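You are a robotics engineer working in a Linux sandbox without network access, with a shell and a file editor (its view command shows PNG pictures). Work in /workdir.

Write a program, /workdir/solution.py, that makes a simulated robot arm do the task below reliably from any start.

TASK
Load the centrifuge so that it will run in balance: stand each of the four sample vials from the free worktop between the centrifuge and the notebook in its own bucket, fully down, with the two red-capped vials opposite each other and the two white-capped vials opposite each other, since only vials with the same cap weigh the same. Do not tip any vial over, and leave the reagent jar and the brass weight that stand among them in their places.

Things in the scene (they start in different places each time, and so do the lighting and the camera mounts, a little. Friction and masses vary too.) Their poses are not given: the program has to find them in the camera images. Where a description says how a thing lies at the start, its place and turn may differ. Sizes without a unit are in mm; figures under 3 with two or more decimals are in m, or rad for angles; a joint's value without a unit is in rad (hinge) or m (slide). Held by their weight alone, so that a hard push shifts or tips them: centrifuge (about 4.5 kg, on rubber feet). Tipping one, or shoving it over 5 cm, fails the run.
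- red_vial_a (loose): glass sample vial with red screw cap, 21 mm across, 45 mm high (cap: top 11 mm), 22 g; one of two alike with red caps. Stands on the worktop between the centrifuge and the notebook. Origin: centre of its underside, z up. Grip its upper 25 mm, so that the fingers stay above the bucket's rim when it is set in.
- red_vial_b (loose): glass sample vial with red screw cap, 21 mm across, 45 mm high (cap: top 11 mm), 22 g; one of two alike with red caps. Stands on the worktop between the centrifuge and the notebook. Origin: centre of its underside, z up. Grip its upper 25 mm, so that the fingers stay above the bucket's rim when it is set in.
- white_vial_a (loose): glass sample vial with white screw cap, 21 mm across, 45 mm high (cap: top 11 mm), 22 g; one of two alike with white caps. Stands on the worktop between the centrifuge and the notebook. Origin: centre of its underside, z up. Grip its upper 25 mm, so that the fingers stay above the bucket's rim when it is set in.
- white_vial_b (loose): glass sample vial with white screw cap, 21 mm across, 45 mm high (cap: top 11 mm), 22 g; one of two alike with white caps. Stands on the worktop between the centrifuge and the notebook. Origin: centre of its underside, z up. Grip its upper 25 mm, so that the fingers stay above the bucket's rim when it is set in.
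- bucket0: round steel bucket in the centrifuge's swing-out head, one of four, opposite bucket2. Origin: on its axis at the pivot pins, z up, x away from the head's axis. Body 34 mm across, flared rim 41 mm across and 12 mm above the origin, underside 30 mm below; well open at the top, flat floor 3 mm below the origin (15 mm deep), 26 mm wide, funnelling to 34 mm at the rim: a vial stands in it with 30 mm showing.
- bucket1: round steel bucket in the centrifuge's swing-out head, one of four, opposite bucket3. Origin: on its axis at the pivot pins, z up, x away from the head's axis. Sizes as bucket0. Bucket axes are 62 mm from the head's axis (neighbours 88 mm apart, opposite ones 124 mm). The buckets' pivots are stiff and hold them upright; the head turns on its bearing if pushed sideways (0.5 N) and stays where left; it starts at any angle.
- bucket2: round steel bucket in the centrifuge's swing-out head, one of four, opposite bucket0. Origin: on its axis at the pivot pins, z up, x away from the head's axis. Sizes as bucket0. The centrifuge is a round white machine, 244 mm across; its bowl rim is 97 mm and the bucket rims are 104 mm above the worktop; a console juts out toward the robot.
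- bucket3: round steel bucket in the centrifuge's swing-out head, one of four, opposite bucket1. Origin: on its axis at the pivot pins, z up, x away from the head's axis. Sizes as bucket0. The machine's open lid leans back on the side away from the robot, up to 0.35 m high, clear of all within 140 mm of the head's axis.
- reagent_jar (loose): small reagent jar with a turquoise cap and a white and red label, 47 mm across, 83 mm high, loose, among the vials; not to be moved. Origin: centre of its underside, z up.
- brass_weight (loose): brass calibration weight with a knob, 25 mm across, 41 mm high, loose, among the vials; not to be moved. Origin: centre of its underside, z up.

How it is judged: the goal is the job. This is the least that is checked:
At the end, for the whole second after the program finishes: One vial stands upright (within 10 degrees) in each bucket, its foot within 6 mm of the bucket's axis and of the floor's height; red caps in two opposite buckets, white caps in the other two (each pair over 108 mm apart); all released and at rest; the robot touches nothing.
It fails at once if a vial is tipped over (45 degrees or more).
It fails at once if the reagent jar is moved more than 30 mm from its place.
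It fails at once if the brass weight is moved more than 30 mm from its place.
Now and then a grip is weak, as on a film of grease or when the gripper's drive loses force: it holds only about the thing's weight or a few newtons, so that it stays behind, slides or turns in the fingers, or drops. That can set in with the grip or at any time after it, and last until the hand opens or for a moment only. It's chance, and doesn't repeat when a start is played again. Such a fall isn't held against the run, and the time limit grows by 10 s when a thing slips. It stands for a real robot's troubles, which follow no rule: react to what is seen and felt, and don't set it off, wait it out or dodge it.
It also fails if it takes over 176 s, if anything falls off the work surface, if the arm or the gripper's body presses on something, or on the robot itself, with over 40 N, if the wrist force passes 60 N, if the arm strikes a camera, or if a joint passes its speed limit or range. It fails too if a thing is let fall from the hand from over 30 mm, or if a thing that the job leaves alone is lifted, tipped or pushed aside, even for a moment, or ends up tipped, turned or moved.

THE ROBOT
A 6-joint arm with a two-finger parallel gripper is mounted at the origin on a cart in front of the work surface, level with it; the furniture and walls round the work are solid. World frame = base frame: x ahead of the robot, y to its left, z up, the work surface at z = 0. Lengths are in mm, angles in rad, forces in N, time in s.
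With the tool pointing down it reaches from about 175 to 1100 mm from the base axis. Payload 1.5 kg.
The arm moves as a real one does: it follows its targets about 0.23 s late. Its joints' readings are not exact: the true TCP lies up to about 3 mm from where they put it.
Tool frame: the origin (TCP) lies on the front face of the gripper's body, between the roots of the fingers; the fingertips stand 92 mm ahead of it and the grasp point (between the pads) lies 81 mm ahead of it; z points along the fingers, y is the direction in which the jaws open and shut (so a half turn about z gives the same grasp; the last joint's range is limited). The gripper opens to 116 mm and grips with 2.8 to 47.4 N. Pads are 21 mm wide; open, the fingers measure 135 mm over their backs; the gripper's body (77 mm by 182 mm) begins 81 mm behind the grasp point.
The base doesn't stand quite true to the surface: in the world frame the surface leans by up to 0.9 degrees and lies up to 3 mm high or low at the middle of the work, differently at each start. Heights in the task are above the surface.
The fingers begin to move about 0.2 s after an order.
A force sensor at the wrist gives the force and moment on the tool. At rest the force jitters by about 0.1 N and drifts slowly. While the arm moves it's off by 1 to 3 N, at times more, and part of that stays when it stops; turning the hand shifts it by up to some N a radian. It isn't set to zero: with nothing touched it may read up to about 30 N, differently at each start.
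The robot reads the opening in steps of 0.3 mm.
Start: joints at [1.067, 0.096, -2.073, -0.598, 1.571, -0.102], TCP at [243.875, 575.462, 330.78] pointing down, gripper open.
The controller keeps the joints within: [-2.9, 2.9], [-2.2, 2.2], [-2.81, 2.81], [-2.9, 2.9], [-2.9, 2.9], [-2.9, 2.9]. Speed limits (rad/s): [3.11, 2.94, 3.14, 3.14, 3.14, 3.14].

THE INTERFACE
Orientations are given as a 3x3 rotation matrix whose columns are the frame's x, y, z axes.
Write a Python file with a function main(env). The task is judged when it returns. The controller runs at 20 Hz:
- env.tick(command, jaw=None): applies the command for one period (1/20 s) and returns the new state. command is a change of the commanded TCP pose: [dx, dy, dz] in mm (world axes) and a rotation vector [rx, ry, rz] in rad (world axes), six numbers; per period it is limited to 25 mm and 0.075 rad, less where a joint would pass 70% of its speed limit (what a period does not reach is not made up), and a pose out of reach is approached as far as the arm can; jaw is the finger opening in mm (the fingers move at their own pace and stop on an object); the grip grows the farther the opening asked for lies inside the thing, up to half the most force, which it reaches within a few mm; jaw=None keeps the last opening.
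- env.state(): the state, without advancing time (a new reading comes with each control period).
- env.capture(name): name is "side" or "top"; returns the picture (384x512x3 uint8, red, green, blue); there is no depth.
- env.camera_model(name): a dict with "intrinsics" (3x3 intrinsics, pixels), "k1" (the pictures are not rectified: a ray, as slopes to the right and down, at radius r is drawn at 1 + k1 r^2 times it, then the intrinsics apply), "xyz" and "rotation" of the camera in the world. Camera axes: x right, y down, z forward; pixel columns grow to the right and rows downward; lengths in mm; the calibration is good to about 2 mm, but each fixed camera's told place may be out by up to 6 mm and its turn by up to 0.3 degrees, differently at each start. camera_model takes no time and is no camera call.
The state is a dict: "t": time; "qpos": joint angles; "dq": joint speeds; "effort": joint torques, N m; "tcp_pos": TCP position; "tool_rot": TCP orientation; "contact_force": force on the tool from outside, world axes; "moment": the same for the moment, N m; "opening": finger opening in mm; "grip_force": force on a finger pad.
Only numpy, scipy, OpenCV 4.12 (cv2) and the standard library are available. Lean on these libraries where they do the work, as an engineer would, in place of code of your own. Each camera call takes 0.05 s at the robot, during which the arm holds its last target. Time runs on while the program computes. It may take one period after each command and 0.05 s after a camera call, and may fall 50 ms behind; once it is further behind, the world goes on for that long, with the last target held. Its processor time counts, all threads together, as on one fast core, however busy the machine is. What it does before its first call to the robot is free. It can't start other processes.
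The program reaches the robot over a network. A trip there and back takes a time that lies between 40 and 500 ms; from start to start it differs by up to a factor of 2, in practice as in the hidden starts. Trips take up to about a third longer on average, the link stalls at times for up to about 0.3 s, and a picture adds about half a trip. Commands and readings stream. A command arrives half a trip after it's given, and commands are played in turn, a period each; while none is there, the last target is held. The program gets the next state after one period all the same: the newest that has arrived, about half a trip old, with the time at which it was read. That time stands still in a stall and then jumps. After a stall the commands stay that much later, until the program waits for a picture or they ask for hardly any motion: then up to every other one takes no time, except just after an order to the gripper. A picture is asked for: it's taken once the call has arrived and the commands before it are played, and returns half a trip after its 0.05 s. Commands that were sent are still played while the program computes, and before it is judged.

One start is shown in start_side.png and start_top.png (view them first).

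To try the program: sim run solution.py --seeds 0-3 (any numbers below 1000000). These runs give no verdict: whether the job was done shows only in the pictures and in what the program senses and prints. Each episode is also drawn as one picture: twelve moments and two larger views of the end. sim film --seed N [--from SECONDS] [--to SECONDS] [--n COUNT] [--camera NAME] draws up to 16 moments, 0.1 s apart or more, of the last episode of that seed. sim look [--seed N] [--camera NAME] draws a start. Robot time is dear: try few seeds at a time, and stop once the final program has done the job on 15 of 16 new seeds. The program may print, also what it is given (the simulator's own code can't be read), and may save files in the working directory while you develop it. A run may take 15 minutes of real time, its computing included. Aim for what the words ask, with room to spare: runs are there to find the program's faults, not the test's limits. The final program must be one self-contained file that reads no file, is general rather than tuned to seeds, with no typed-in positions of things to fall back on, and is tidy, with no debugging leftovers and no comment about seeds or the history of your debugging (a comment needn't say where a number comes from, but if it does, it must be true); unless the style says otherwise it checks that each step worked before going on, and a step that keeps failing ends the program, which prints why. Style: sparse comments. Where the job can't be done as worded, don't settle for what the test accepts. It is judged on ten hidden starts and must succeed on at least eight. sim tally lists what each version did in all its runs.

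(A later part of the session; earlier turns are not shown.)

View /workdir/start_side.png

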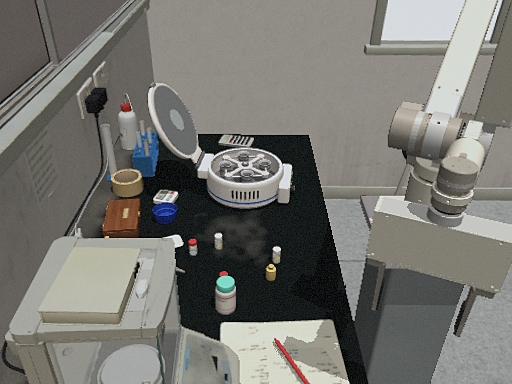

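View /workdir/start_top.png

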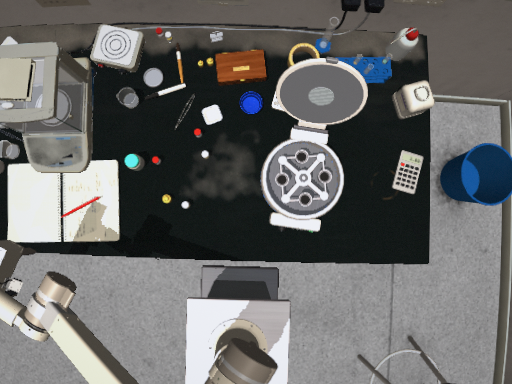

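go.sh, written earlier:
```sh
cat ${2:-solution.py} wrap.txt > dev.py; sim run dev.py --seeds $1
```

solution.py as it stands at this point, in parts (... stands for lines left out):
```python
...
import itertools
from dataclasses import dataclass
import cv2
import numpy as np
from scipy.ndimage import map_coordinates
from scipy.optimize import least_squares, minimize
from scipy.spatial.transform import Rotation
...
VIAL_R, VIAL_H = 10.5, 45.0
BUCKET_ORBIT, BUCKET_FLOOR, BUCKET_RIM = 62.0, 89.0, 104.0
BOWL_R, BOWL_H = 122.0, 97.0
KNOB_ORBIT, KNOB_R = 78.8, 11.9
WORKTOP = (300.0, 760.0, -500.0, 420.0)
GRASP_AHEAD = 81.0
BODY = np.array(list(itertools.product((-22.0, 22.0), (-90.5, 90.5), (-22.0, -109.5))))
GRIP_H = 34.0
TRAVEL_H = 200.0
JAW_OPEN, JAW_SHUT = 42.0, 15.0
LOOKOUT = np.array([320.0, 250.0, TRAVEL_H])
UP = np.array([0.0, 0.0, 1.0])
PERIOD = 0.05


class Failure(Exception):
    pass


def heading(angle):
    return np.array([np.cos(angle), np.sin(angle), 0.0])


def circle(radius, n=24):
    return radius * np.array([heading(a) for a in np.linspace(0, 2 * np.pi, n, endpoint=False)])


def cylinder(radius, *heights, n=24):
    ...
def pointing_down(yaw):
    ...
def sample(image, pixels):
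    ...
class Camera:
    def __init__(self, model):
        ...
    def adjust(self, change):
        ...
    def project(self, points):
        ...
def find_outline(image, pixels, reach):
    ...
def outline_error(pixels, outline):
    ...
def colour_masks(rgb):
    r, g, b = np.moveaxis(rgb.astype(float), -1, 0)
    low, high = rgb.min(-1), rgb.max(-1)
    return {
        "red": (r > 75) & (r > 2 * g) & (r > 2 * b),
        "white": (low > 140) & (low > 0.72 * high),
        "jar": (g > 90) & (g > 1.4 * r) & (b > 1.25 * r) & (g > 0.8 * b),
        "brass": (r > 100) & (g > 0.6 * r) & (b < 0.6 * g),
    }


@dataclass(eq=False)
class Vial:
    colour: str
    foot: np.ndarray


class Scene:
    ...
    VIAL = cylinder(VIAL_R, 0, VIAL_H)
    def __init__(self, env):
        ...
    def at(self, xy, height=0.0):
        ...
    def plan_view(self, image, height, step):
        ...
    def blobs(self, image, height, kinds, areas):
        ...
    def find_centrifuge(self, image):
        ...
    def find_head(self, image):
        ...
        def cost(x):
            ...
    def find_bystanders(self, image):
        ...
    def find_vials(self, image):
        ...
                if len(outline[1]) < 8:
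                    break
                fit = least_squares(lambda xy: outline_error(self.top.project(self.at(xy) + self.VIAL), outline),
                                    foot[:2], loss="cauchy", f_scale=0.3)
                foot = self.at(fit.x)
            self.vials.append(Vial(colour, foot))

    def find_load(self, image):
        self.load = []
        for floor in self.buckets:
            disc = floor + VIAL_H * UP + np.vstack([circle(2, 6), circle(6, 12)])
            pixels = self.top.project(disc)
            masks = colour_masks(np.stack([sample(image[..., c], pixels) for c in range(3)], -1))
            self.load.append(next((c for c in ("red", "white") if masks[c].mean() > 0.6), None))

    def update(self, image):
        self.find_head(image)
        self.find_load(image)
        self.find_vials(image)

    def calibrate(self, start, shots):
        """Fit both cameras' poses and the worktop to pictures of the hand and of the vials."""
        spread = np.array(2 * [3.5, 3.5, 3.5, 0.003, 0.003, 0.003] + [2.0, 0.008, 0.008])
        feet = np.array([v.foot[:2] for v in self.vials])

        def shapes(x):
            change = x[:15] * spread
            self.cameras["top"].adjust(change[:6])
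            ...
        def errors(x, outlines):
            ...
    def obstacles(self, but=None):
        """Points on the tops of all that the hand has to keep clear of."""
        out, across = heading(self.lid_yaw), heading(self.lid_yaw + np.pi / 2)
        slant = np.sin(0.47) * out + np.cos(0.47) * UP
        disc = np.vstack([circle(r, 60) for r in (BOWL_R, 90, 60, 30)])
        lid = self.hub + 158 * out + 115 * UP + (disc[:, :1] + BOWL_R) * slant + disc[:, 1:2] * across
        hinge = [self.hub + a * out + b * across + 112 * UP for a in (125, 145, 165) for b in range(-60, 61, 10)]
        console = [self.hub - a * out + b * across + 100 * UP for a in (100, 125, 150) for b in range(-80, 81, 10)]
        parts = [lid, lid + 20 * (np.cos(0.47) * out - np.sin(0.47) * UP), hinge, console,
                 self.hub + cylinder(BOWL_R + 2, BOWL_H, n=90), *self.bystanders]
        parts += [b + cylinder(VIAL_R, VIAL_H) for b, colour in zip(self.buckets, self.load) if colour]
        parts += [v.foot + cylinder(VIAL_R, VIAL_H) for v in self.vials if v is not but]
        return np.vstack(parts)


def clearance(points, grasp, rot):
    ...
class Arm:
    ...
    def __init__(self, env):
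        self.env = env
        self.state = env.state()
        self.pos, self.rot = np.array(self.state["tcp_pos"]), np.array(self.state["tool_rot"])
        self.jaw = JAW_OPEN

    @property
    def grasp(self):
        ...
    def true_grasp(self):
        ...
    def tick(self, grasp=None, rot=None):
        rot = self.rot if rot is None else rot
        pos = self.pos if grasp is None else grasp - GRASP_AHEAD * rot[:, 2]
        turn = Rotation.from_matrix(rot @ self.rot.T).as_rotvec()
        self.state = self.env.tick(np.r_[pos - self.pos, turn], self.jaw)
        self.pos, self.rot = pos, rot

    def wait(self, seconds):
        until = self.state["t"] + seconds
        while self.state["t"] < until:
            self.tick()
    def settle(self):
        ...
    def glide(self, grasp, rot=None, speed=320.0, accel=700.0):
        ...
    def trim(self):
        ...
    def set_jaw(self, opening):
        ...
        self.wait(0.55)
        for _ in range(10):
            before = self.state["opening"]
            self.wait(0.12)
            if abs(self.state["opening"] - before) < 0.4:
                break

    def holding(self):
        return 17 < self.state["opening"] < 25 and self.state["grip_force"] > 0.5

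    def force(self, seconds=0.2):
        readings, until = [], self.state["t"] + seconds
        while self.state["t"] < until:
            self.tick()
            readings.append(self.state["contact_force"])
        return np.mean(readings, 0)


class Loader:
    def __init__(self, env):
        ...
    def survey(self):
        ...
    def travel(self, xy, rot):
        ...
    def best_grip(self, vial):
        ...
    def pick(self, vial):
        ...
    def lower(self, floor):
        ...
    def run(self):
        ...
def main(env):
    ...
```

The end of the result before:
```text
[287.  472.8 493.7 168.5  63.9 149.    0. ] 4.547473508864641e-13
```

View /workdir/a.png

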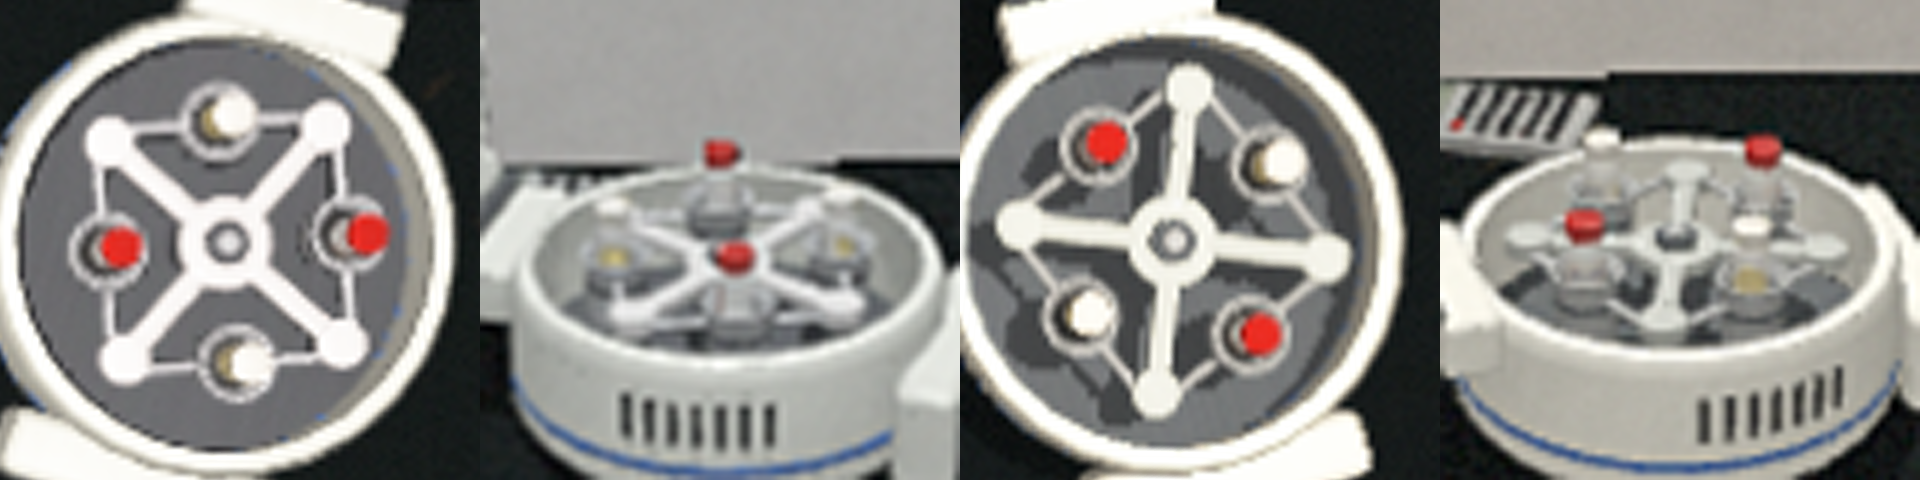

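```bash
cd /workdir; python3 - <<'E'
s=open('solution.py').read()
def rep(a,b):
    global s
    assert s.count(a)==1,a
    s=s.replace(a,b)
def between(a,b,new):
    global s
    i=s.index(a); j=s.index(b,i); s=s[:i]+new+s[j:]
rep('''class Failure(Exception):
    pass
''','''class Failure(Exception):
    """The job cannot go on."""


class Dropped(Exception):
    """The vial has left the fingers."""
''')
rep('''    foot: np.ndarray
''','''    foot: np.ndarray
    bucket: int = None
''')
between('    def find_load(','    def update(','''    def find_load(self, image):
        """Vials in the buckets, each placed by the centre of its cap."""
        loaded = []
        for k, floor in enumerate(self.buckets):
            grid = np.moveaxis(np.mgrid[-24:25, -24:25, :1], 0, -1)[:, :, 0]
            uv = self.top.project(floor + VIAL_H * UP + grid).astype(np.float32)
            view = cv2.remap(image, uv, None, cv2.INTER_LINEAR)
            for colour in ("red", "white"):
                depth = cv2.distanceTransform(colour_masks(view)[colour].astype(np.uint8), cv2.DIST_L2, 5)
                depth[np.linalg.norm(grid, axis=2) > 13] = 0
                if depth.max() > 7.5:
                    loaded.append(Vial(colour, floor + grid[depth > depth.max() - 1.5].mean(0), k))
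                    break
        return loaded

''')
rep('''        self.find_load(image)
        self.find_vials(image)
''','''        self.find_vials(image)
        self.vials += self.find_load(image)
''')
rep('''        parts += [b + cylinder(VIAL_R, VIAL_H) for b, colour in zip(self.buckets, self.load) if colour]
''','')
rep('''        self.jaw = JAW_OPEN

''','''        self.jaw = JAW_OPEN
        self.carrying = False

''')
rep('''        self.pos, self.rot = pos, rot

''','''        self.pos, self.rot = pos, rot
        if self.carrying and self.state["opening"] < 17:
            self.carrying = False
            raise Dropped

''')
between('    def holding(','    def force(','''    def grip(self):
        self.set_jaw(JAW_SHUT)
        self.carrying = 18.5 < self.state["opening"] < 23 and self.state["grip_force"] > 12
        print(" grip", self.state["opening"], self.state["grip_force"], self.state["t"])
        return self.carrying

    def release(self):
        self.carrying = False
        self.set_jaw(JAW_OPEN)
        if self.state["opening"] < JAW_OPEN - 5:
            self.set_jaw(JAW_OPEN)
        if self.state["opening"] < JAW_OPEN - 5:
            raise Failure("the fingers do not open")

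''')
between('    def pick(','def main(','''    def pick(self, vial, rot):
        arm, grasp = self.arm, vial.foot + GRIP_H * UP
        self.travel(grasp, rot)
        arm.glide(grasp + 30 * UP, speed=220)
        arm.trim()
        arm.glide(grasp, speed=60)
        arm.trim()
        for _ in range(2):
            if arm.grip():
                return True
            arm.release()
        return False

    def lower(self, seat):
        """Lower the vial until it bears on something; returns how far above `seat` that is."""
        arm = self.arm
        arm.glide(seat + 28 * UP, speed=150)
        arm.trim()
        rest = arm.force(0.15)
        while arm.grasp[2] > seat[2] - 6 and arm.state["contact_force"][2] - rest[2] < 3:
            speed = 12 if arm.grasp[2] > seat[2] + 4 else 6
            arm.tick(arm.grasp - speed * PERIOD * UP)
        touch = arm.true_grasp[2]
        print(" contact", (arm.true_grasp - seat).round(1), (arm.state["contact_force"] - rest).round(1), arm.state["t"], arm.state["grip_force"])
        arm.glide(np.r_[arm.grasp[:2], touch + 0.3])
        arm.wait(0.3)
        return touch - seat[2]

    def load(self, vial, floor):
        arm, scene = self.arm, self.scene
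        room, rot = self.best_grip(vial)
        print("pick", vial, room, arm.state["t"])
        if room < 3:
            raise Failure("there is no room for the hand at a vial")
        if not self.pick(vial, rot):
            return print("No firm grip on the vial.")
        scene.vials.remove(vial)
        self.travel(floor, pointing_down(scene.lid_yaw))
        if self.lower(floor + GRIP_H * UP) > 6.5:
            print("The vial stopped short of the bucket's floor; taking it back.")
            self.travel(vial.foot, rot)
            self.lower(vial.foot + GRIP_H * UP)

    def next_move(self):
        """The next vial to move and the floor of its bucket, or None when all are in place."""
        scene = self.scene
        loaded = [v for v in scene.vials if v.bucket is not None]
        wanted = max((("red", "white") * 2, ("white", "red") * 2), key=lambda w: sum(w[v.bucket] == v.colour for v in loaded))
        astray = [v for v in scene.vials if v.bucket is None or wanted[v.bucket] != v.colour
                  or np.linalg.norm(v.foot - scene.buckets[v.bucket]) > 5.5]
        print("load", [(v.colour, (v.foot - scene.buckets[v.bucket])[:2].round(1)) for v in loaded])
        for vial in sorted(astray, key=lambda v: np.linalg.norm((v.foot - scene.hub)[:2])):
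            taken = [v.bucket for v in loaded if v is not vial]
            free = [scene.buckets[k] for k in range(4) if wanted[k] == vial.colour and k not in taken]
            if free:
                return vial, min(free, key=lambda floor: np.linalg.norm(floor - vial.foot))
        if len(loaded) < 4 or any(v.bucket is not None for v in astray):
            raise Failure("a vial is missing or cannot be brought to its bucket")
        return None

    def look(self):
        arm = self.arm
        arm.glide(arm.grasp + 30 * UP, speed=90)
        self.travel(LOOKOUT, pointing_down(0))
        arm.settle()
        self.scene.update(self.env.capture("top"))

    def run(self):
        self.survey()
        for _ in range(9):
            move = self.next_move()
            if move is None:
                return print("All four vials are loaded, in balance.")
            try:
                self.load(*move)
            except Dropped:
                print("The vial slipped from the fingers.", self.arm.state["t"], self.arm.true_grasp)
            self.arm.release()
            self.look()
        raise Failure("the vials keep failing to load")


''')
open('solution.py','w').write(s)
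E
time sh go.sh 2-9
```

```text
seed 2: ran (13.37 s, 0.8 s of it while the program computed)
  peaks (forces smoothed over 0.04 s; joint_speed as a share of its limit): {'wrist_N': 0.77, 'joint_speed': 0.29}
  printed:
    calib [-3.9   0.92  1.29 -0.    0.    0.   -5.95 -0.89 10.93 -0.    0.   -0.    2.74  0.    0.01] 0.31062830483551807 1030 [91, 91, 102, 96, 116, 120, 40, 64, 40, 60, 39, 71, 36, 64]
    load []
    pick Vial(colour='white', foot=array([ 683.62, -311.18,   -1.01]), bucket=None) 0.0 10.9167
    Stopped: there is no room for the hand at a vial
    runs/215806_392.83.pkl
seed 3: ran (93.73 s, 0.59 s of it while the program computed)
  peaks (forces smoothed over 0.04 s; joint_speed as a share of its limit): {'wrist_N': 15.31, 'joint_speed': 0.29}
  printed:
    calib [-3.02  3.16  3.14  0.   -0.   -0.   -0.97  0.18  3.06  0.    0.    0.    2.25  0.    0.  ] 0.2726756308684344 1025 [99, 87, 102, 66, 125, 128, 38, 69, 38, 69, 34, 62, 41, 67]
    load []
    pick Vial(colour='red', foot=array([506.06,  10.65,   2.05]), bucket=None) 37.798697695466416 10.825
     grip 20.178 23.699495157861747 17.575
     contact [-0.2 -0.1  1.4] [-0.4  0.6  3.2] 24.375 23.70143944081974
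    load [('red', array([-1.4, -0.8]))]
    pick Vial(colour='white', foot=array([520.57, 214.29,   2.91]), bucket=None) 32.191190981257364 30.225
     grip 20.178 23.7000107118116 36.25
     contact [ 0.1 -0.1 -1.2] [-0.7  0.8  5.7] 44.3583 23.701489048120568
    load [('red', array([-1.6, -0.9])), ('white', array([-0.5, -3.5]))]
    pick Vial(colour='white', foot=array([466.89, 209.39,   2.74]), bucket=None) 102.57339469838627 49.8083
     grip 20.178 23.69790197202292 55.6917
     contact [-0.1 -0.   1.3] [-0.6  0.5  3.4] 63.8333 23.702572412848895
    load [('red', array([-1.5, -1. ])), ('white', array([-0.2, -3.4])), ('white', array([ 1.2, -1.9]))]
    pick Vial(colour='red', foot=array([605.04, 278.76,   3.4 ]), bucket=None) 27.183544127681188 69.9417
     grip 20.52 23.696804344654083 76.3
     contact [-0.1  0.1 -2.9] [-0.3  0.5  3.7] 85.45 23.700631856918335
    load [('red', array([-1.6, -0.6])), ('white', array([-0.4, -3.3])), ('red', array([0., 0.])), ('white', array([ 0.6, -2.1]))]
    All four vials are loaded, in balance.
    runs/215915_390.81.pkl
seed 4: ran (118.93 s, 0.52 s of it while the program computed)
  peaks (forces smoothed over 0.04 s; joint_speed as a share of its limit): {'wrist_N': 27.96, 'joint_speed': 0.29}
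  printed:
    calib [ 2.77 -0.49 11.58 -0.   -0.    0.01 -3.22  3.73 10.52  0.   -0.    0.    2.6  -0.    0.01] 0.30034923797706625 1032 [106, 91, 103, 70, 120, 113, 38, 68, 40, 67, 39, 70, 38, 69]
    load []
    pick Vial(colour='white', foot=array([598.03, 191.62,   3.28]), bucket=None) 34.65715225955836 11.225
     grip 20.52 23.697734639927006 18.7833
     contact [-0.1 -0.   3.6] [-0.3  0.   4.4] 25.95 23.700977370946816
    load [('white', array([ 1.2, -3.9]))]
    pick Vial(colour='red', foot=array([463.22, 216.87,   3.65]), bucket=None) 48.88498781983391 31.0833
     grip 20.52 23.69950641191645 37.1
     contact [ 0.  -0.1 10.5] [-0.2  0.8  4.8] 43.9583 23.70339241253772
    The vial stopped short of the bucket's floor; taking it back.
     contact [-0.9  0.1 -1.2] [-1.  -0.3  4.3] 52.8667 23.702394569735723
    load [('white', array([ 0.8, -4.2]))]
    pick Vial(colour='red', foot=array([464.62, 216.33,   3.65]), bucket=None) 47.59164215306066 57.4667
     grip 20.52 23.698981226447017 63.525
     contact [-0.1  0.1  2.5] [-0.3 -0.2  4. ] 71.0917 23.702105670506093
    load [('red', array([ 1. , -0.5])), ('white', array([ 0.3, -4. ]))]
    pick Vial(colour='red', foot=array([540.64, 251.62,   3.72]), bucket=None) 87.51703276581476 76.6917
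     grip 20.52 23.69958132505417 82.8083
     contact [ 0.2 -0.1  3.2] [-0.8  0.3  5. ] 90.825 23.702790141105652
    load [('red', array([ 1.2, -1.2])), ('white', array([ 0.9, -4.1])), ('red', array([ 0.9, -0.6]))]
    pick Vial(colour='white', foot=array([652.15, 246.52,   3.51]), bucket=None) 99.4953614557657 96.325
     grip 20.52 23.698734007241455 102.9667
     contact [-0.2  0.1  3.5] [-0.3  0.5  5.7] 110.8917 23.698334191312824
    load [('red', array([ 0.9, -1.4])), ('white', array([ 0.5, -4. ])), ('red', array([ 1.1, -0.7])), ('white', array([ 0.5, -3.1]))]
    All four vials are loaded, in balance.
    runs/215946_424.71.pkl
seed 5: ran (92.27 s, 0.57 s of it while the program computed)
  peaks (forces smoothed over 0.04 s; joint_speed as a share of its limit): {'wrist_N': 13.69, 'joint_speed': 0.29}
  printed:
    calib [-0.7   1.21  9.29 -0.   -0.    0.    0.39  2.13  5.83  0.   -0.   -0.    2.48  0.    0.01] 0.3032041338358056 1008 [101, 87, 95, 44, 133, 130, 36, 65, 36, 61, 40, 73, 38, 69]
    load []
    pick Vial(colour='red', foot=array([600.32,   8.18,   2.08]), bucket=None) 22.569697631037627 11.3917
     grip 20.52 23.685621321201324 18.45
     contact [ 0.1 -0.2 -0.9] [-0.6 -0.1  4.2] 25.475 23.697264790534973
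    load [('red', array([-0.6, -0.9]))]
    pick Vial(colour='white', foot=array([555.88,  90.08,   2.97]), bucket=None) 37.80497851756419 31.0917
     grip 20.52 23.688069508417584 37.5917
     contact [ 0.2 -0.1 -1.3] [-0.5 -0.   5. ] 44.7917 23.701805150905102
    load [('red', array([-0.5, -0.8])), ('white', array([ 2.7, -3.4]))]
    pick Vial(colour='red', foot=array([541.3 , 219.17,   4.43]), bucket=None) 44.30057251496385 49.8417
     grip 20.52 23.68771279900102 56.2333
     contact [0.  0.1 0.3] [-0.2  0.1  3.1] 64.0833 23.701676306242163
    load [('red', array([-0.5, -1.3])), ('white', array([ 2.2, -3.8])), ('red', array([ 0.4, -0.6]))]
    pick Vial(colour='white', foot=array([572.03, 300.64,   5.38]), bucket=None) 34.31720703433312 69.3667
     grip 20.52 23.68323591055173 75.525
     contact [-0.2  0.  -2.3] [-0.3  0.2  3.2] 84.4083 23.689426398515252
    load [('red', array([-0.6, -1.1])), ('white', array([ 3.6, -3.8])), ('red', array([ 0.1, -0.6])), ('white', array([ 1.5, -3.4]))]
    All four vials are loaded, in balance.
    runs/215909_387.30.pkl
seed 6: ran (95.47 s, 0.47 s of it while the program computed)
  peaks (forces smoothed over 0.04 s; joint_speed as a share of its limit): {'wrist_N': 19.29, 'joint_speed': 0.29}
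  printed:
    calib [-2.    2.28  3.1  -0.   -0.   -0.   -0.94 -1.49  6.33  0.   -0.    0.    5.31 -0.    0.  ] 0.2967995074396583 1004 [89, 88, 94, 51, 127, 136, 40, 72, 38, 60, 41, 73, 33, 62]
    load []
    pick Vial(colour='red', foot=array([669.32, -36.37,   4.76]), bucket=None) 24.052688534139435 11.5417
     grip 20.52 23.699841495817395 18.8583
     contact [-0.  -0.  -0.8] [-0.1 -0.3  3.3] 25.9667 23.700466713175388
    load [('red', array([-0.3, -0.6]))]
    pick Vial(colour='white', foot=array([449.1 ,  25.46,   5.49]), bucket=None) 30.697036700695566 31.35
     grip 20.52 23.699798054566372 37.9583
     contact [ 0.3 -0.1 -1.2] [0.  0.8 5.2] 45.45 23.701027493107745
    load [('red', array([-0.1, -0.7])), ('white', array([ 3.7, -2.9]))]
    pick Vial(colour='white', foot=array([436.64, 299.51,   5.85]), bucket=None) 79.05453815539033 50.8167
     grip 20.52 23.699427491974348 56.925
     contact [-0.2 -0.4 -3. ] [-0.4 -0.1  3.2] 65.9 23.700077758658153
    load [('red', array([-0.3, -0.5])), ('white', array([ 4.1, -2.9])), ('white', array([ 2.9, -1.5]))]
    pick Vial(colour='red', foot=array([583.38, 314.86,   5.42]), bucket=None) 23.878663706538596 71.9
     grip 20.52 23.698659070158783 78.2583
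     contact [ 0.1 -0.1 -2.1] [-0.5  0.6  4.3] 87.2833 23.702476919518745
    load [('red', array([-0.1, -0.5])), ('white', array([ 3.9, -2.7])), ('red', array([ 1.2, -0.1])), ('white', array([ 3.3, -0.8]))]
    All four vials are loaded, in balance.
    runs/215944_409.85.pkl
seed 7: ran (99.47 s, 0.55 s of it while the program computed)
  peaks (forces smoothed over 0.04 s; joint_speed as a share of its limit): {'wrist_N': 11.2, 'joint_speed': 0.27}
  printed:
    calib [-0.3   2.1   2.54 -0.    0.   -0.   -2.23 -1.19  4.59 -0.   -0.    0.    5.95 -0.    0.01] 0.2964820592761157 1055 [100, 102, 104, 88, 133, 134, 36, 62, 35, 57, 41, 75, 41, 47]
    load []
    pick Vial(colour='red', foot=array([503.51,  22.83,   5.75]), bucket=None) 35.113308931187284 12.0083
     grip 20.52 23.690108037217215 18.9083
     contact [-0.2 -0.  -1.9] [-0.1  0.4  3.2] 26.8583 23.695257139379464
    load [('red', array([0.1, 1.4]))]
    pick Vial(colour='white', foot=array([494.38, 100.68,   6.39]), bucket=None) 101.70549347882232 32.8583
     grip 20.52 23.683007454383187 39.15
     contact [-0.2 -0.3 -1.2] [ 0.1 -0.   3. ] 47.3583 23.689530214760453
    load [('white', array([ 0.3, -1.2])), ('red', array([0.1, 1.5]))]
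    pick Vial(colour='white', foot=array([586.7 , 267.87,   7.63]), bucket=None) 21.866750038837484 53.1417
     grip 20.52 23.678326255366073 59.55
     contact [ 0.   0.  -3.5] [-0.1  0.4  3.8] 69.2833 23.68491947912844
    load [('white', array([ 0.8, -1.5])), ('red', array([0.5, 1. ])), ('white', array([ 0.1, -0.2]))]
    pick Vial(colour='red', foot=array([424.6 , 304.02,   8.14]), bucket=None) 22.4963287685866 75.7
     grip 20.52 23.684477069809873 81.7583
     contact [ 0.1 -0.  -0.5] [-0.6  0.3  3.4] 91.0417 23.691594640704352
    load [('red', array([-1.5,  1.3])), ('white', array([ 0.5, -1.2])), ('red', array([0.3, 1.7])), ('white', array([-0.5, -0.3]))]
    All four vials are loaded, in balance.
    runs/216048_401.87.pkl
seed 8: ran (94.78 s, 0.68 s of it while the program computed)
  peaks (forces smoothed over 0.04 s; joint_speed as a share of its limit): {'wrist_N': 15.41, 'joint_speed': 0.3}
  printed:
    calib [-1.3   3.14  3.66 -0.   -0.   -0.   -1.79  6.31  3.26  0.   -0.    0.    1.76 -0.    0.  ] 0.3462861958735459 998 [88, 94, 92, 76, 123, 108, 39, 69, 35, 62, 38, 71, 37, 66]
    load []
    pick Vial(colour='red', foot=array([530.3 ,  24.24,   1.68]), bucket=None) 72.74282658876946 11.6083
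     grip 20.52 23.699772687505174 18.9917
     contact [-0.2  0.2  1.9] [1.3 2.8 4.5] 26.0583 23.704707541101016
    load [('red', array([-1.8,  0.4]))]
    pick Vial(colour='red', foot=array([563.51, 135.15,   1.97]), bucket=None) 56.85460799380722 31.7917
     grip 20.52 23.69982646665676 38.05
     contact [-0.  -0.   1.9] [-0.3  0.7  3.4] 46.0917 23.699307232802767
    load [('red', array([-1.4,  0.3])), ('red', array([-1.1, -0.4]))]
    pick Vial(colour='white', foot=array([609.24, 221.55,   2.18]), bucket=None) 34.21714448222662 52.2417
     grip 20.52 23.69992973151966 58.7083
     contact [-0.2  0.1  1.3] [-0.2  0.2  3.2] 67.0167 23.700638194641215
    load [('red', array([-1.8,  0.5])), ('white', array([ 0.1, -2.8])), ('red', array([-1.1, -0.4]))]
    pick Vial(colour='white', foot=array([397.66, 265.28,   2.49]), bucket=None) 31.25567706514527 72.5667
     grip 20.52 23.700152852007665 78.0583
     contact [-0.1  0.   1.9] [-0.1 -0.1  3.1] 86.4667 23.70023038917195
    load [('red', array([-1.8,  0.5])), ('white', array([ 0.1, -2.7])), ('red', array([-1.1, -0.4])), ('white', array([-0.1, -2.1]))]
    All four vials are loaded, in balance.
    runs/216051_393.13.pkl
seed 9: stopped at 176.01 s: out of time (176.01 s, 0.48 s of it while the program computed)
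  peaks (forces smoothed over 0.04 s; joint_speed as a share of its limit): {'wrist_N': 25.69, 'joint_speed': 0.29}
  printed:
    calib [-3.85 -0.86  4.77 -0.    0.    0.   -2.27  0.48 13.75 -0.   -0.   -0.    1.14 -0.    0.  ] 0.3003933087513957 1051 [106, 88, 103, 75, 121, 133, 34, 65, 40, 73, 37, 69, 38, 69]
    load []
    pick Vial(colour='red', foot=array([469.91,  88.31,   1.23]), bucket=None) 71.05044510584378 12.4
     grip 20.52 23.699056899956155 19.5083
     contact [-0.2  0.1  1.2] [-0.6  0.7  3.3] 26.8417 23.700654554000522
    load [('red', array([-1.,  0.]))]
    pick Vial(colour='white', foot=array([586.23, 192.55,   1.15]), bucket=None) 41.084613842637296 32.5417
     grip 20.52 23.698494057207427 39.1
     contact [ 0.3 -0.1 11.9] [2.5 0.4 5. ] 46.1583 23.702349818559014
    The vial stopped short of the bucket's floor; taking it back.
     contact [-0.9  0.3 -0.1] [ 0.1 -0.5  3.3] 55.175 23.698921994048163
    load [('red', array([-1.2, -0.1]))]
    pick Vial(colour='white', foot=array([584.02, 192.92,   1.15]), bucket=None) 41.08768101693923 60.4083
     grip 20.52 23.69894273873797 67.05
     contact [-0. -0.  3.] [-0.2  0.1  4.6] 74.8917 23.70225043128812
    load [('red', array([-1.4, -0.1])), ('white', array([ 0.5, -1.9]))]
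    pick Vial(colour='red', foot=array([467.17, 201.88,   1.31]), bucket=None) 64.64145641073725 80.7917
     grip 20.178 23.703529970412376 88.125
     contact [-0.1 -0.4 14.8] [0.2 2.4 4.4] 96.0667 23.69973866956343
    The vial stopped short of the bucket's floor; taking it back.
     contact [-0.9 -0.   3. ] [-0.8 -0.5  7. ] 105.175 23.705321769119223
    load [('red', array([-1.2, -0.1])), ('white', array([ 0.6, -2.1]))]
    pick Vial(colour='red', foot=array([464.09, 202.19,   1.31]), bucket=None) 64.03470699680729 110.025
     grip 20.178 23.70512460234181 117.4417
     contact [-0.2 -0.3 14.5] [0.8 1.5 3.7] 125.175 23.70064440974602
    The vial stopped short of the bucket's floor; taking it back.
     contact [-0.8  0.1  2.7] [-1.6 -0.4  6.6] 134.2917 23.704908705218486
    load [('red', array([-1.1,  0.2])), ('white', array([ 0.9, -1.8]))]
    pick Vial(colour='red', foot=array([462.16, 203.77,   1.31]), bucket=None) 62.349950965052635 139.1917
     grip 20.178 23.697902066107872 146.1
     contact [ 0. -0. 13.] [0.3 1.1 3.8] 153.4833 23.700532611873086
    The vial stopped short of the bucket's floor; taking it back.
     contact [-1.   0.1  1.2] [-0.4 -0.4  4.7] 162.8417 23.702805357019088
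    load [('red', array([-1.1,  0.3])), ('white', array([ 0.6, -1.7]))]
    pick Vial(colour='red', foot=array([459.88, 203.6 ,   1.32]), bucket=None) 62.45842010491204 167.6333
     grip 20.52 23.699169443045776 174.1333
seed 2 drawn, picture: /workdir/pics/film_21_2.png
seed 3 drawn, picture: /workdir/pics/film_21_3.png
seed 4 drawn, picture: /workdir/pics/film_21_4.png
seed 5 drawn, picture: /workdir/pics/film_21_5.png
seed 6 drawn, picture: /workdir/pics/film_21_6.png
seed 7 drawn, picture: /workdir/pics/film_21_7.png
seed 8 drawn, picture: /workdir/pics/film_21_8.png
seed 9 drawn, picture: /workdir/pics/film_21_9.png
8 run

real	7m9.407s
user	0m0.044s
sys	0m0.004s
```

```bash
cd /workdir; ls runs; sim film --seed 9 --from 93 --to 97.5 --n 4 --camera side; cat > rp.py <<'E'
from solution import *
import pickle,glob,sys
np.set_printoptions(precision=2,suppress=True,linewidth=200)
class E:
    def __init__(s,d): s.d=d
    def camera_model(s,n): return s.d[n]
def replay(f):
    d=pickle.load(open(f,'rb')); s=Scene(E(d)); P=d['pics']
    start={n:im for n,im,k in P[:2]}
    shots=[]
    for n,im,k in P[2:8]:
        st=d['log'][k][2]; shots.append((n,im,st['tcp_pos']+BODY@st['tool_rot'].T))
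    s.find_centrifuge(start['top']); s.find_vials(start['top']); s.calibrate(start,shots); s.find_centrifuge(start['top']); s.find_bystanders(start['top']); s.update(start['top'])
    return d,s
if __name__=='__main__':
    d,s=replay(sys.argv[1])
    print(s.hub,np.array(s.buckets)[:,:2].ravel())
    for n,im,k in d['pics'][8:]:
        s.update(im); print(d['log'][k-1][2]['t'],s.hub,np.array(s.buckets)[:,:2].ravel())
    for c,j,st in d['log']:
        if any(a<st['t']<a+b for a,b in ((38.3,1),(45.7,1.5),(87.2,1.2),(95.5,1.5))): print(round(st['t'],2),(st['tcp_pos']+81*st['tool_rot'][:,2]),st['contact_force'],st['moment'],round(st['opening'],1),round(st['grip_force'],1))
E
python3 rp.py $(ls -t runs/*|head -1)
```

```text
215655_410.88.pkl
215656_427.56.pkl
215806_392.83.pkl
215909_387.30.pkl
215915_390.81.pkl
215944_409.85.pkl
215946_424.71.pkl
216048_401.87.pkl
216051_393.13.pkl
picture: /workdir/pics/part_0_9.png
calib [-1.3   3.14  3.66 -0.   -0.   -0.   -1.79  6.31  3.26  0.   -0.    0.    1.76 -0.    0.  ] 0.3462861958735459 998 [88, 94, 92, 76, 123, 108, 39, 69, 35, 62, 38, 71, 37, 66]
[ 455.73 -282.2     0.85] [ 494.6  -233.9   407.43 -243.33  416.86 -330.5   504.04 -321.07]
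31.7917 [ 455.66 -282.24    0.85] [ 495.7  -234.91  408.33 -242.19  415.61 -329.57  502.99 -322.29]
52.2417 [ 455.81 -282.25    0.85] [ 494.89 -234.12  407.68 -243.16  416.73 -330.38  503.94 -321.33]
72.5667 [ 455.77 -282.24    0.85] [ 494.85 -234.11  407.64 -243.16  416.69 -330.37  503.9  -321.33]
92.6583 [ 455.81 -282.27    0.85] [ 494.88 -234.13  407.67 -243.2   416.73 -330.41  503.94 -321.34]
38.34 [563.79 135.09  35.13] [-0.85  0.99  3.9 ] [ 0.01  0.06 -0.02] 20.5 23.7
38.4 [564.12 135.12  35.96] [-0.54  0.58  3.87] [ 0.01  0.07 -0.01] 20.5 23.7
38.45 [564.63 135.18  37.85] [-0.58  0.86  3.55] [ 0.04  0.05 -0.01] 20.5 23.7
38.49 [564.53 135.16  40.  ] [-0.05  1.05  3.1 ] [ 0.02  0.08 -0.  ] 20.5 23.7
38.54 [564.35 135.17  43.82] [1.69 1.91 2.63] [ 0.02  0.05 -0.  ] 20.5 23.7
38.59 [564.42 135.17  49.14] [-0.01  1.12  4.09] [ 0.02  0.05 -0.01] 20.5 23.7
38.65 [564.57 135.18  57.07] [-0.36  2.03  3.69] [0.02 0.06 0.  ] 20.5 23.7
38.68 [564.6  135.16  62.21] [0.11 0.68 3.21] [ 0.04  0.04 -0.01] 20.5 23.7
38.74 [564.42 135.2   72.07] [0.57 1.16 3.39] [ 0.02  0.05 -0.02] 20.5 23.7
38.79 [564.41 135.19  81.47] [-0.36  0.32  3.81] [ 0.01  0.07 -0.01] 20.5 23.7
38.83 [564.57 135.19  89.96] [1.2  0.61 4.19] [0.02 0.05 0.01] 20.5 23.7
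38.89 [564.85 135.21 102.49] [ 0.46 -0.61  3.12] [ 0.01  0.06 -0.01] 20.5 23.7
38.92 [564.95 135.24 108.04] [-0.41  0.1   4.42] [ 0.03  0.06 -0.  ] 20.5 23.7
38.99 [565.26 135.29 124.88] [-1.31 -0.13  4.91] [ 0.01  0.06 -0.02] 20.5 23.7
39.04 [565.42 135.28 135.99] [-1.05  1.2   4.2 ] [ 0.03  0.07 -0.01] 20.5 23.7
39.08 [565.48 135.3  144.98] [0.73 0.13 4.47] [ 0.01  0.05 -0.02] 20.5 23.7
39.15 [565.68 135.34 158.69] [-0.93  1.39  4.5 ] [ 0.01  0.06 -0.02] 20.5 23.7
39.19 [565.73 135.34 166.54] [-0.5   1.18  4.21] [ 0.02  0.05 -0.02] 20.5 23.7
39.25 [565.8  135.33 176.41] [-1.14  0.02  3.92] [ 0.02  0.05 -0.02] 20.5 23.7
39.29 [565.81 135.34 182.47] [-0.14  0.73  4.86] [ 0.02  0.06 -0.01] 20.5 23.7
45.75 [ 415.37 -329.39  128.36] [-0.35  0.95  4.03] [0.01 0.07 0.  ] 20.5 23.7
45.78 [ 415.36 -329.36  127.94] [-0.32  1.16  4.31] [ 0.01  0.07 -0.  ] 20.5 23.7
45.84 [ 415.32 -329.33  127.26] [-0.64  1.    4.26] [ 0.01  0.06 -0.02] 20.5 23.7
45.89 [ 415.32 -329.34  126.77] [-0.22  0.85  4.38] [0.01 0.05 0.  ] 20.5 23.7
45.94 [ 415.32 -329.34  126.37] [-0.31  0.68  4.71] [ 0.02  0.08 -0.  ] 20.5 23.7
45.99 [ 415.37 -329.33  126.02] [-0.11  0.64  4.37] [ 0.02  0.06 -0.02] 20.5 23.7
46.05 [ 415.39 -329.41  125.69] [-0.5   1.18  5.51] [ 0.07  0.11 -0.01] 20.5 23.7
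46.09 [ 415.59 -329.58  125.65] [-0.64  1.54  7.3 ] [ 0.1   0.13 -0.02] 20.5 23.7
46.14 [ 415.78 -329.76  125.6 ] [-0.54  1.4   8.76] [ 0.14  0.15 -0.  ] 20.5 23.7
46.19 [ 415.92 -329.95  125.56] [-0.17  1.4  10.47] [ 0.16  0.13 -0.02] 20.5 23.7
46.24 [ 416.16 -330.14  125.54] [-0.18  1.57 12.13] [0.2  0.12 0.  ] 20.5 23.7
46.3 [ 416.36 -330.35  125.51] [-0.46  1.34 13.52] [ 0.19  0.1  -0.01] 20.5 23.7
46.34 [ 416.52 -330.51  125.52] [-0.53  1.57 14.51] [ 0.21  0.11 -0.  ] 20.5 23.7
46.39 [ 416.59 -330.6   125.49] [-0.21  1.56 14.8 ] [ 0.2   0.07 -0.01] 20.5 23.7
46.44 [ 416.62 -330.59  125.5 ] [-0.27  1.56 14.57] [ 0.19  0.08 -0.  ] 20.5 23.7
46.48 [ 416.64 -330.6   125.51] [-0.2   1.64 14.54] [0.19 0.09 0.  ] 20.5 23.7
46.54 [ 416.63 -330.6   125.54] [-0.32  1.58 14.54] [0.2  0.09 0.  ] 20.5 23.7
46.6 [ 416.62 -330.63  125.53] [-0.25  1.61 14.61] [ 0.2   0.1  -0.02] 20.5 23.7
46.64 [ 416.6  -330.58  125.46] [-0.27  1.66 14.59] [0.2  0.06 0.  ] 20.5 23.7
46.7 [ 416.61 -330.62  125.52] [-0.21  1.65 14.61] [ 0.2   0.09 -0.01] 20.5 23.7
46.74 [ 416.61 -330.57  125.49] [-0.24  1.72 14.6 ] [0.2  0.1  0.01] 20.5 23.7
46.79 [ 416.6  -330.59  125.5 ] [-0.33  1.63 14.55] [0.2  0.09 0.01] 20.5 23.7
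46.84 [ 416.62 -330.6   125.51] [-0.18  1.63 14.53] [ 0.2   0.09 -0.  ] 20.5 23.7
46.88 [ 416.65 -330.61  125.54] [-0.27  1.66 14.65] [0.19 0.09 0.01] 20.5 23.7
46.94 [ 416.33 -330.36  125.17] [-0.47  1.32  3.26] [ 0.05  0.08 -0.  ] 23.3 0.0
46.99 [ 416.22 -330.28  125.09] [-0.28  0.98  4.07] [ 0.02  0.06 -0.  ] 28.4 0.0
47.04 [ 415.98 -329.99  124.8 ] [-0.21  1.13  4.28] [0.02 0.06 0.  ] 34.5 0.0
47.09 [ 415.78 -329.76  124.58] [-0.08  0.8   4.3 ] [ 0.02  0.06 -0.01] 39.3 0.0
47.11 [ 415.7  -329.71  124.53] [-0.11  1.04  4.61] [ 0.02  0.06 -0.02] 40.0 0.0
47.11 [ 415.7  -329.71  124.53] [-0.11  1.04  4.61] [ 0.02  0.06 -0.02] 40.0 0.0
47.11 [ 415.7  -329.71  124.53] [-0.11  1.04  4.61] [ 0.02  0.06 -0.02] 40.0 0.0
47.11 [ 415.7  -329.71  124.53] [-0.11  1.04  4.61] [ 0.02  0.06 -0.02] 40.0 0.0
87.25 [ 504.8  -322.06  125.46] [-1.48  1.83 14.92] [0.28 0.35 0.  ] 20.5 23.7
87.31 [ 504.49 -321.84  125.04] [-0.52  0.8   2.88] [ 0.04  0.07 -0.  ] 23.3 0.0
87.36 [ 504.4  -321.77  124.98] [-0.56  0.64  3.07] [ 0.02  0.08 -0.02] 28.4 0.0
87.41 [ 504.34 -321.76  124.94] [-0.51  0.67  3.39] [ 0.03  0.07 -0.01] 34.5 0.0
87.46 [ 504.25 -321.6   124.82] [-0.39  1.11  3.8 ] [ 0.02  0.05 -0.01] 39.3 0.0
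87.5 [ 504.03 -321.48  124.66] [0.02 0.75 4.16] [ 0.02  0.03 -0.  ] 41.0 0.0
87.56 [ 503.85 -321.32  124.48] [-0.12  0.46  3.75] [ 0.01  0.04 -0.  ] 41.7 0.0
87.61 [ 503.77 -321.22  124.39] [-0.31  0.49  3.97] [ 0.02  0.06 -0.02] 41.7 0.0
87.65 [ 503.69 -321.2   124.34] [-0.24  0.57  4.08] [ 0.02  0.04 -0.  ] 42.1 0.0
87.7 [ 503.6  -321.08  124.23] [-0.07  0.58  4.03] [ 0.02  0.06 -0.  ] 42.1 0.0
87.77 [ 503.54 -321.05  124.21] [-0.16  0.68  4.03] [ 0.02  0.04 -0.01] 42.1 0.0
87.82 [ 503.46 -321.02  124.12] [-0.22  0.73  3.98] [ 0.02  0.05 -0.  ] 42.1 0.0
87.86 [ 503.45 -320.98  124.11] [-0.29  0.74  4.04] [0.02 0.05 0.  ] 42.1 0.0
87.91 [ 503.4  -320.98  124.07] [-0.27  0.59  4.09] [ 0.01  0.07 -0.02] 42.1 0.0
87.97 [ 503.38 -320.96  124.06] [-0.33  0.7   3.99] [ 0.02  0.06 -0.  ] 42.1 0.0
88.01 [ 503.38 -320.92  124.03] [-0.44  0.55  4.07] [ 0.01  0.06 -0.01] 42.1 0.0
88.07 [ 503.35 -320.94  124.03] [-0.4   0.69  3.99] [ 0.03  0.06 -0.01] 42.1 0.0
88.12 [ 503.19 -320.82  123.89] [-0.16  0.46  4.29] [ 0.02  0.05 -0.  ] 42.1 0.0
88.15 [ 503.05 -320.66  123.72] [0.12 0.34 4.47] [ 0.01  0.07 -0.01] 42.1 0.0
88.21 [ 502.44 -320.2   123.27] [-0.07  0.31  3.46] [ 0.    0.06 -0.01] 42.1 0.0
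88.26 [ 501.82 -319.69  123.71] [-0.35  0.58  2.96] [ 0.02  0.05 -0.01] 42.1 0.0
88.31 [ 501.36 -319.32  125.55] [-0.94  0.41  3.55] [0.01 0.04 0.  ] 42.1 0.0
88.35 [ 500.99 -318.97  127.89] [-1.18  0.02  3.55] [ 0.    0.05 -0.01] 42.1 0.0
```

View /workdir/pics/film_21_9.png

```bash
cd /workdir; sed -i 's/((38.3,1),(45.7,1.5),(87.2,1.2),(95.5,1.5))/((36.3,.9),(43.5,1.5))/' rp.py; python3 rp.py runs/215946_424.71.pkl
```

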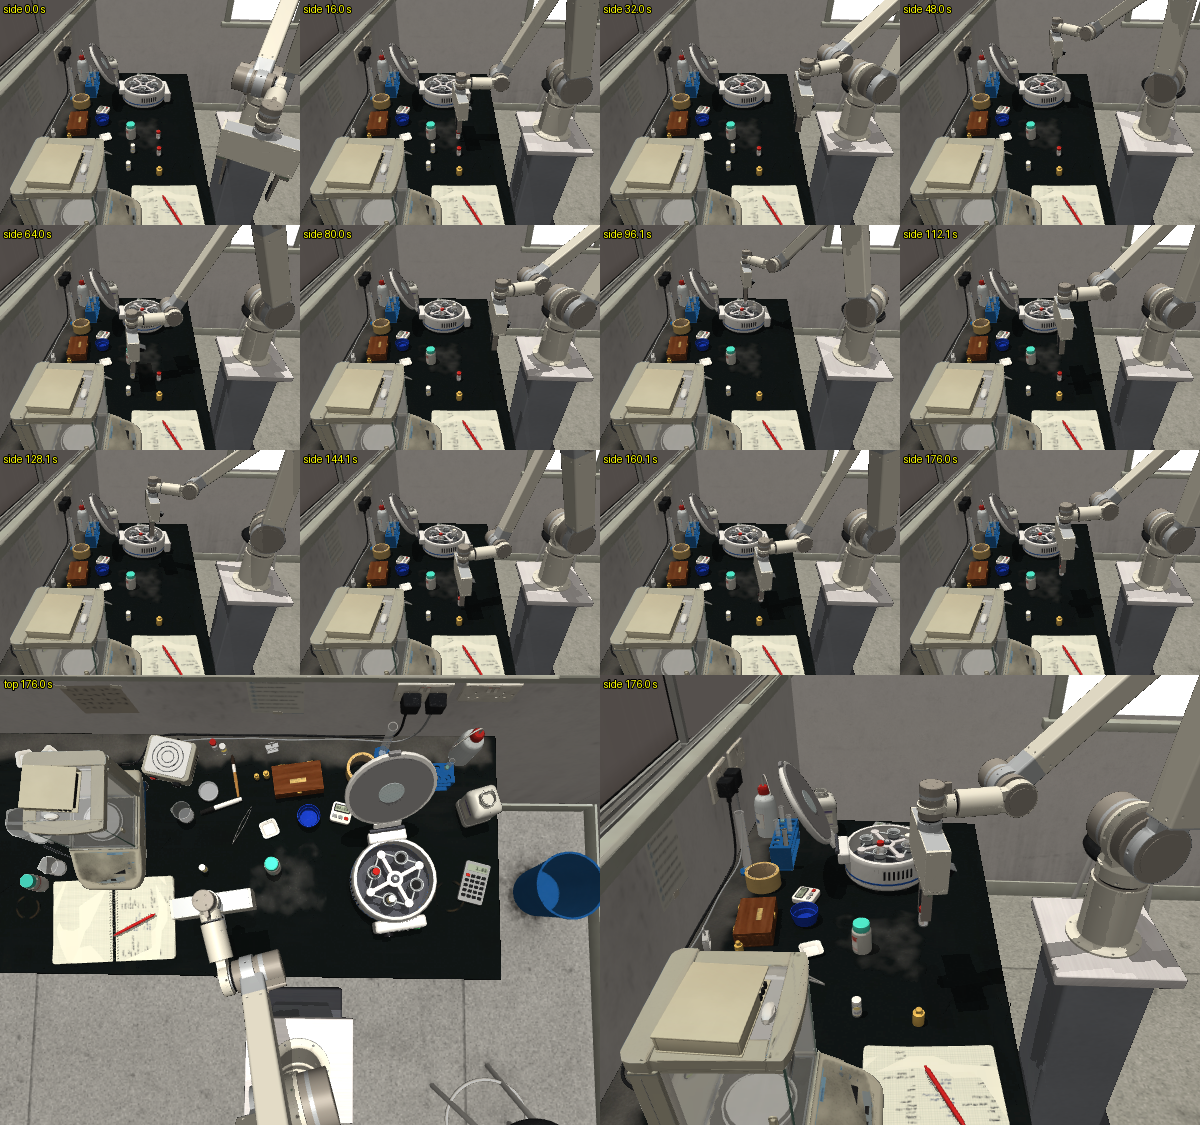

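```text
calib [ 2.77 -0.49 11.58 -0.   -0.    0.01 -3.22  3.73 10.52  0.   -0.    0.    2.6  -0.    0.01] 0.30034923797706625 1032 [106, 91, 103, 70, 120, 113, 38, 68, 40, 67, 39, 70, 38, 69]
[ 489.36 -197.5     1.24] [ 546.07 -172.44  464.3  -140.79  432.65 -222.57  514.42 -254.21]
31.0833 [ 489.33 -197.31    1.24] [ 545.78 -171.67  463.69 -140.86  432.89 -222.96  514.98 -253.76]
57.4667 [ 489.4  -197.17    1.24] [ 546.6  -173.27  465.49 -139.97  432.19 -221.08  513.31 -254.38]
76.6917 [ 489.3  -197.46    1.24] [ 546.99 -174.76  466.59 -139.77  431.6  -220.16  512.   -255.16]
96.325 [ 489.47 -197.15    1.24] [ 545.96 -171.61  463.93 -140.65  432.97 -222.69  515.01 -253.64]
116.7417 [ 489.42 -197.22    1.24] [ 545.67 -171.13  463.33 -140.98  433.18 -223.32  515.52 -253.47]
36.31 [462.04 216.4   36.39] [-5.76  0.44 -1.72] [-0.01  0.15 -0.02] 42.1 0.0
36.36 [462.07 216.39  36.42] [-5.9   0.36 -1.7 ] [-0.    0.14 -0.03] 42.1 0.0
36.42 [462.05 216.36  36.39] [-5.85  0.32 -1.73] [ 0.02  0.14 -0.03] 42.1 0.0
36.44 [462.05 216.37  36.39] [-5.86  0.41 -1.73] [ 0.    0.14 -0.02] 42.1 0.0
36.52 [462.04 216.4   36.39] [-5.83  0.36 -1.77] [-0.    0.14 -0.02] 42.1 0.0
36.53 [462.1  216.38  36.45] [-5.91  0.4  -1.7 ] [ 0.    0.17 -0.03] 42.1 0.0
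36.58 [462.05 216.34  36.39] [-5.79  0.39 -1.82] [-0.02  0.15 -0.03] 42.1 0.0
36.66 [462.08 216.37  36.42] [-5.84  0.32 -1.79] [-0.02  0.14 -0.02] 41.0 0.0
36.72 [462.06 216.36  36.39] [-5.85  0.39 -1.86] [ 0.    0.15 -0.04] 35.9 0.0
36.77 [462.08 216.37  36.4 ] [-5.77  0.34 -1.8 ] [-0.    0.15 -0.04] 29.8 0.0
36.79 [462.08 216.38  36.41] [-5.85  0.34 -1.8 ] [ 0.01  0.14 -0.03] 26.7 0.0
36.83 [462.11 216.37  36.43] [-6.04  0.31 -1.96] [ 0.01  0.16 -0.04] 21.5 0.0
36.89 [462.53 216.53  36.66] [-5.75  0.41 -2.37] [-0.02  0.16 -0.01] 20.5 23.7
36.97 [463.15 216.71  36.98] [-5.55  0.16 -2.19] [ 0.    0.15 -0.02] 20.5 23.7
37.01 [463.35 216.78  37.07] [-5.6   0.17 -2.33] [ 0.    0.15 -0.02] 20.5 23.7
37.05 [463.52 216.86  37.16] [-5.58  0.32 -2.27] [-0.01  0.15 -0.02] 20.5 23.7
37.1 [463.6  216.85  37.23] [-5.55  0.22 -2.32] [-0.02  0.15 -0.03] 20.5 23.7
37.17 [463.6  216.87  37.2 ] [-5.78  0.26 -2.23] [ 0.01  0.14 -0.03] 20.5 23.7
43.56 [ 545.33 -171.46  139.1 ] [-5.47  0.08 -1.93] [-0.02  0.13 -0.01] 20.5 23.7
43.62 [ 545.37 -171.46  138.45] [-5.72  0.27 -2.03] [-0.02  0.14 -0.03] 20.5 23.7
43.67 [ 545.36 -171.49  137.84] [-6.17  0.18 -1.61] [-0.01  0.16 -0.04] 20.5 23.7
43.71 [ 545.37 -171.47  137.31] [-5.49  0.47 -2.12] [ 0.    0.15 -0.03] 20.5 23.7
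43.76 [ 545.38 -171.44  136.73] [-5.19  0.26 -2.42] [ 0.    0.16 -0.04] 20.5 23.7
43.81 [ 545.36 -171.54  136.16] [-5.37  0.23 -2.21] [-0.01  0.16 -0.02] 20.5 23.7
43.85 [ 545.3  -171.56  135.59] [-5.26  0.09 -2.45] [ 0.    0.14 -0.02] 20.5 23.7
43.91 [ 545.42 -171.56  135.01] [-5.69  0.18 -0.7 ] [ 0.03  0.21 -0.03] 20.5 23.7
43.96 [ 545.79 -171.75  134.83] [-6.12  0.81  2.84] [ 0.09  0.32 -0.03] 20.5 23.7
44.02 [ 546.23 -171.96  134.63] [-7.    0.27  5.72] [-0.04  0.47 -0.05] 20.5 23.7
44.07 [ 546.53 -172.23  134.45] [-7.43  0.63  7.61] [-0.09  0.58 -0.05] 20.5 23.7
44.1 [ 546.72 -172.41  134.35] [-7.95  0.3   8.87] [-0.16  0.68 -0.04] 20.5 23.7
44.13 [ 546.87 -172.45  134.14] [-7.05  0.67  7.42] [-0.01  0.44 -0.03] 20.5 23.7
44.21 [ 546.41 -172.22  132.77] [-5.38 -0.26 -1.42] [ 0.01  0.14 -0.04] 20.5 23.7
44.26 [ 545.63 -171.88  131.34] [-6.05 -0.02 -2.83] [-0.01  0.15 -0.02] 20.5 23.7
44.31 [ 545.07 -171.63  130.46] [-6.25  0.38 -2.75] [-0.    0.14 -0.03] 20.5 23.7
44.37 [ 544.97 -171.6   130.37] [-5.88  0.26 -1.89] [-0.01  0.15 -0.02] 20.5 23.7
44.4 [ 544.98 -171.56  130.36] [-5.94  0.4  -2.09] [ 0.    0.14 -0.03] 20.5 23.7
44.46 [ 545.   -171.6   130.41] [-5.91  0.37 -2.07] [-0.    0.16 -0.02] 20.5 23.7
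44.5 [ 544.99 -171.59  130.37] [-5.85  0.33 -1.82] [-0.01  0.14 -0.02] 20.5 23.7
44.57 [ 544.46 -171.34  130.12] [-6.01  0.37 -1.95] [ 0.    0.15 -0.02] 20.5 23.7
44.58 [ 544.35 -171.32  130.19] [-5.59  0.41 -1.69] [ 0.01  0.16 -0.01] 20.5 23.7
44.67 [ 544.2  -171.26  130.95] [-5.44  0.2  -2.13] [ 0.    0.16 -0.03] 20.5 23.7
44.71 [ 544.2  -171.24  131.43] [-5.73  0.32 -2.19] [-0.02  0.14 -0.02] 20.5 23.7
44.77 [ 544.09 -171.16  132.11] [-5.55 -0.   -2.  ] [-0.    0.14 -0.03] 20.5 23.7
44.81 [ 543.87 -171.04  132.76] [-5.57  0.39 -2.46] [-0.03  0.13 -0.02] 20.5 23.7
44.87 [ 543.31 -170.68  134.25] [-6.12  0.62 -2.85] [ 0.    0.14 -0.03] 20.5 23.7
44.89 [ 542.92 -170.54  135.15] [-5.74  0.57 -2.6 ] [-0.    0.14 -0.03] 20.5 23.7
44.92 [ 542.38 -170.3   136.7 ] [-6.59  0.75 -2.1 ] [ 0.    0.13 -0.03] 20.5 23.7
```

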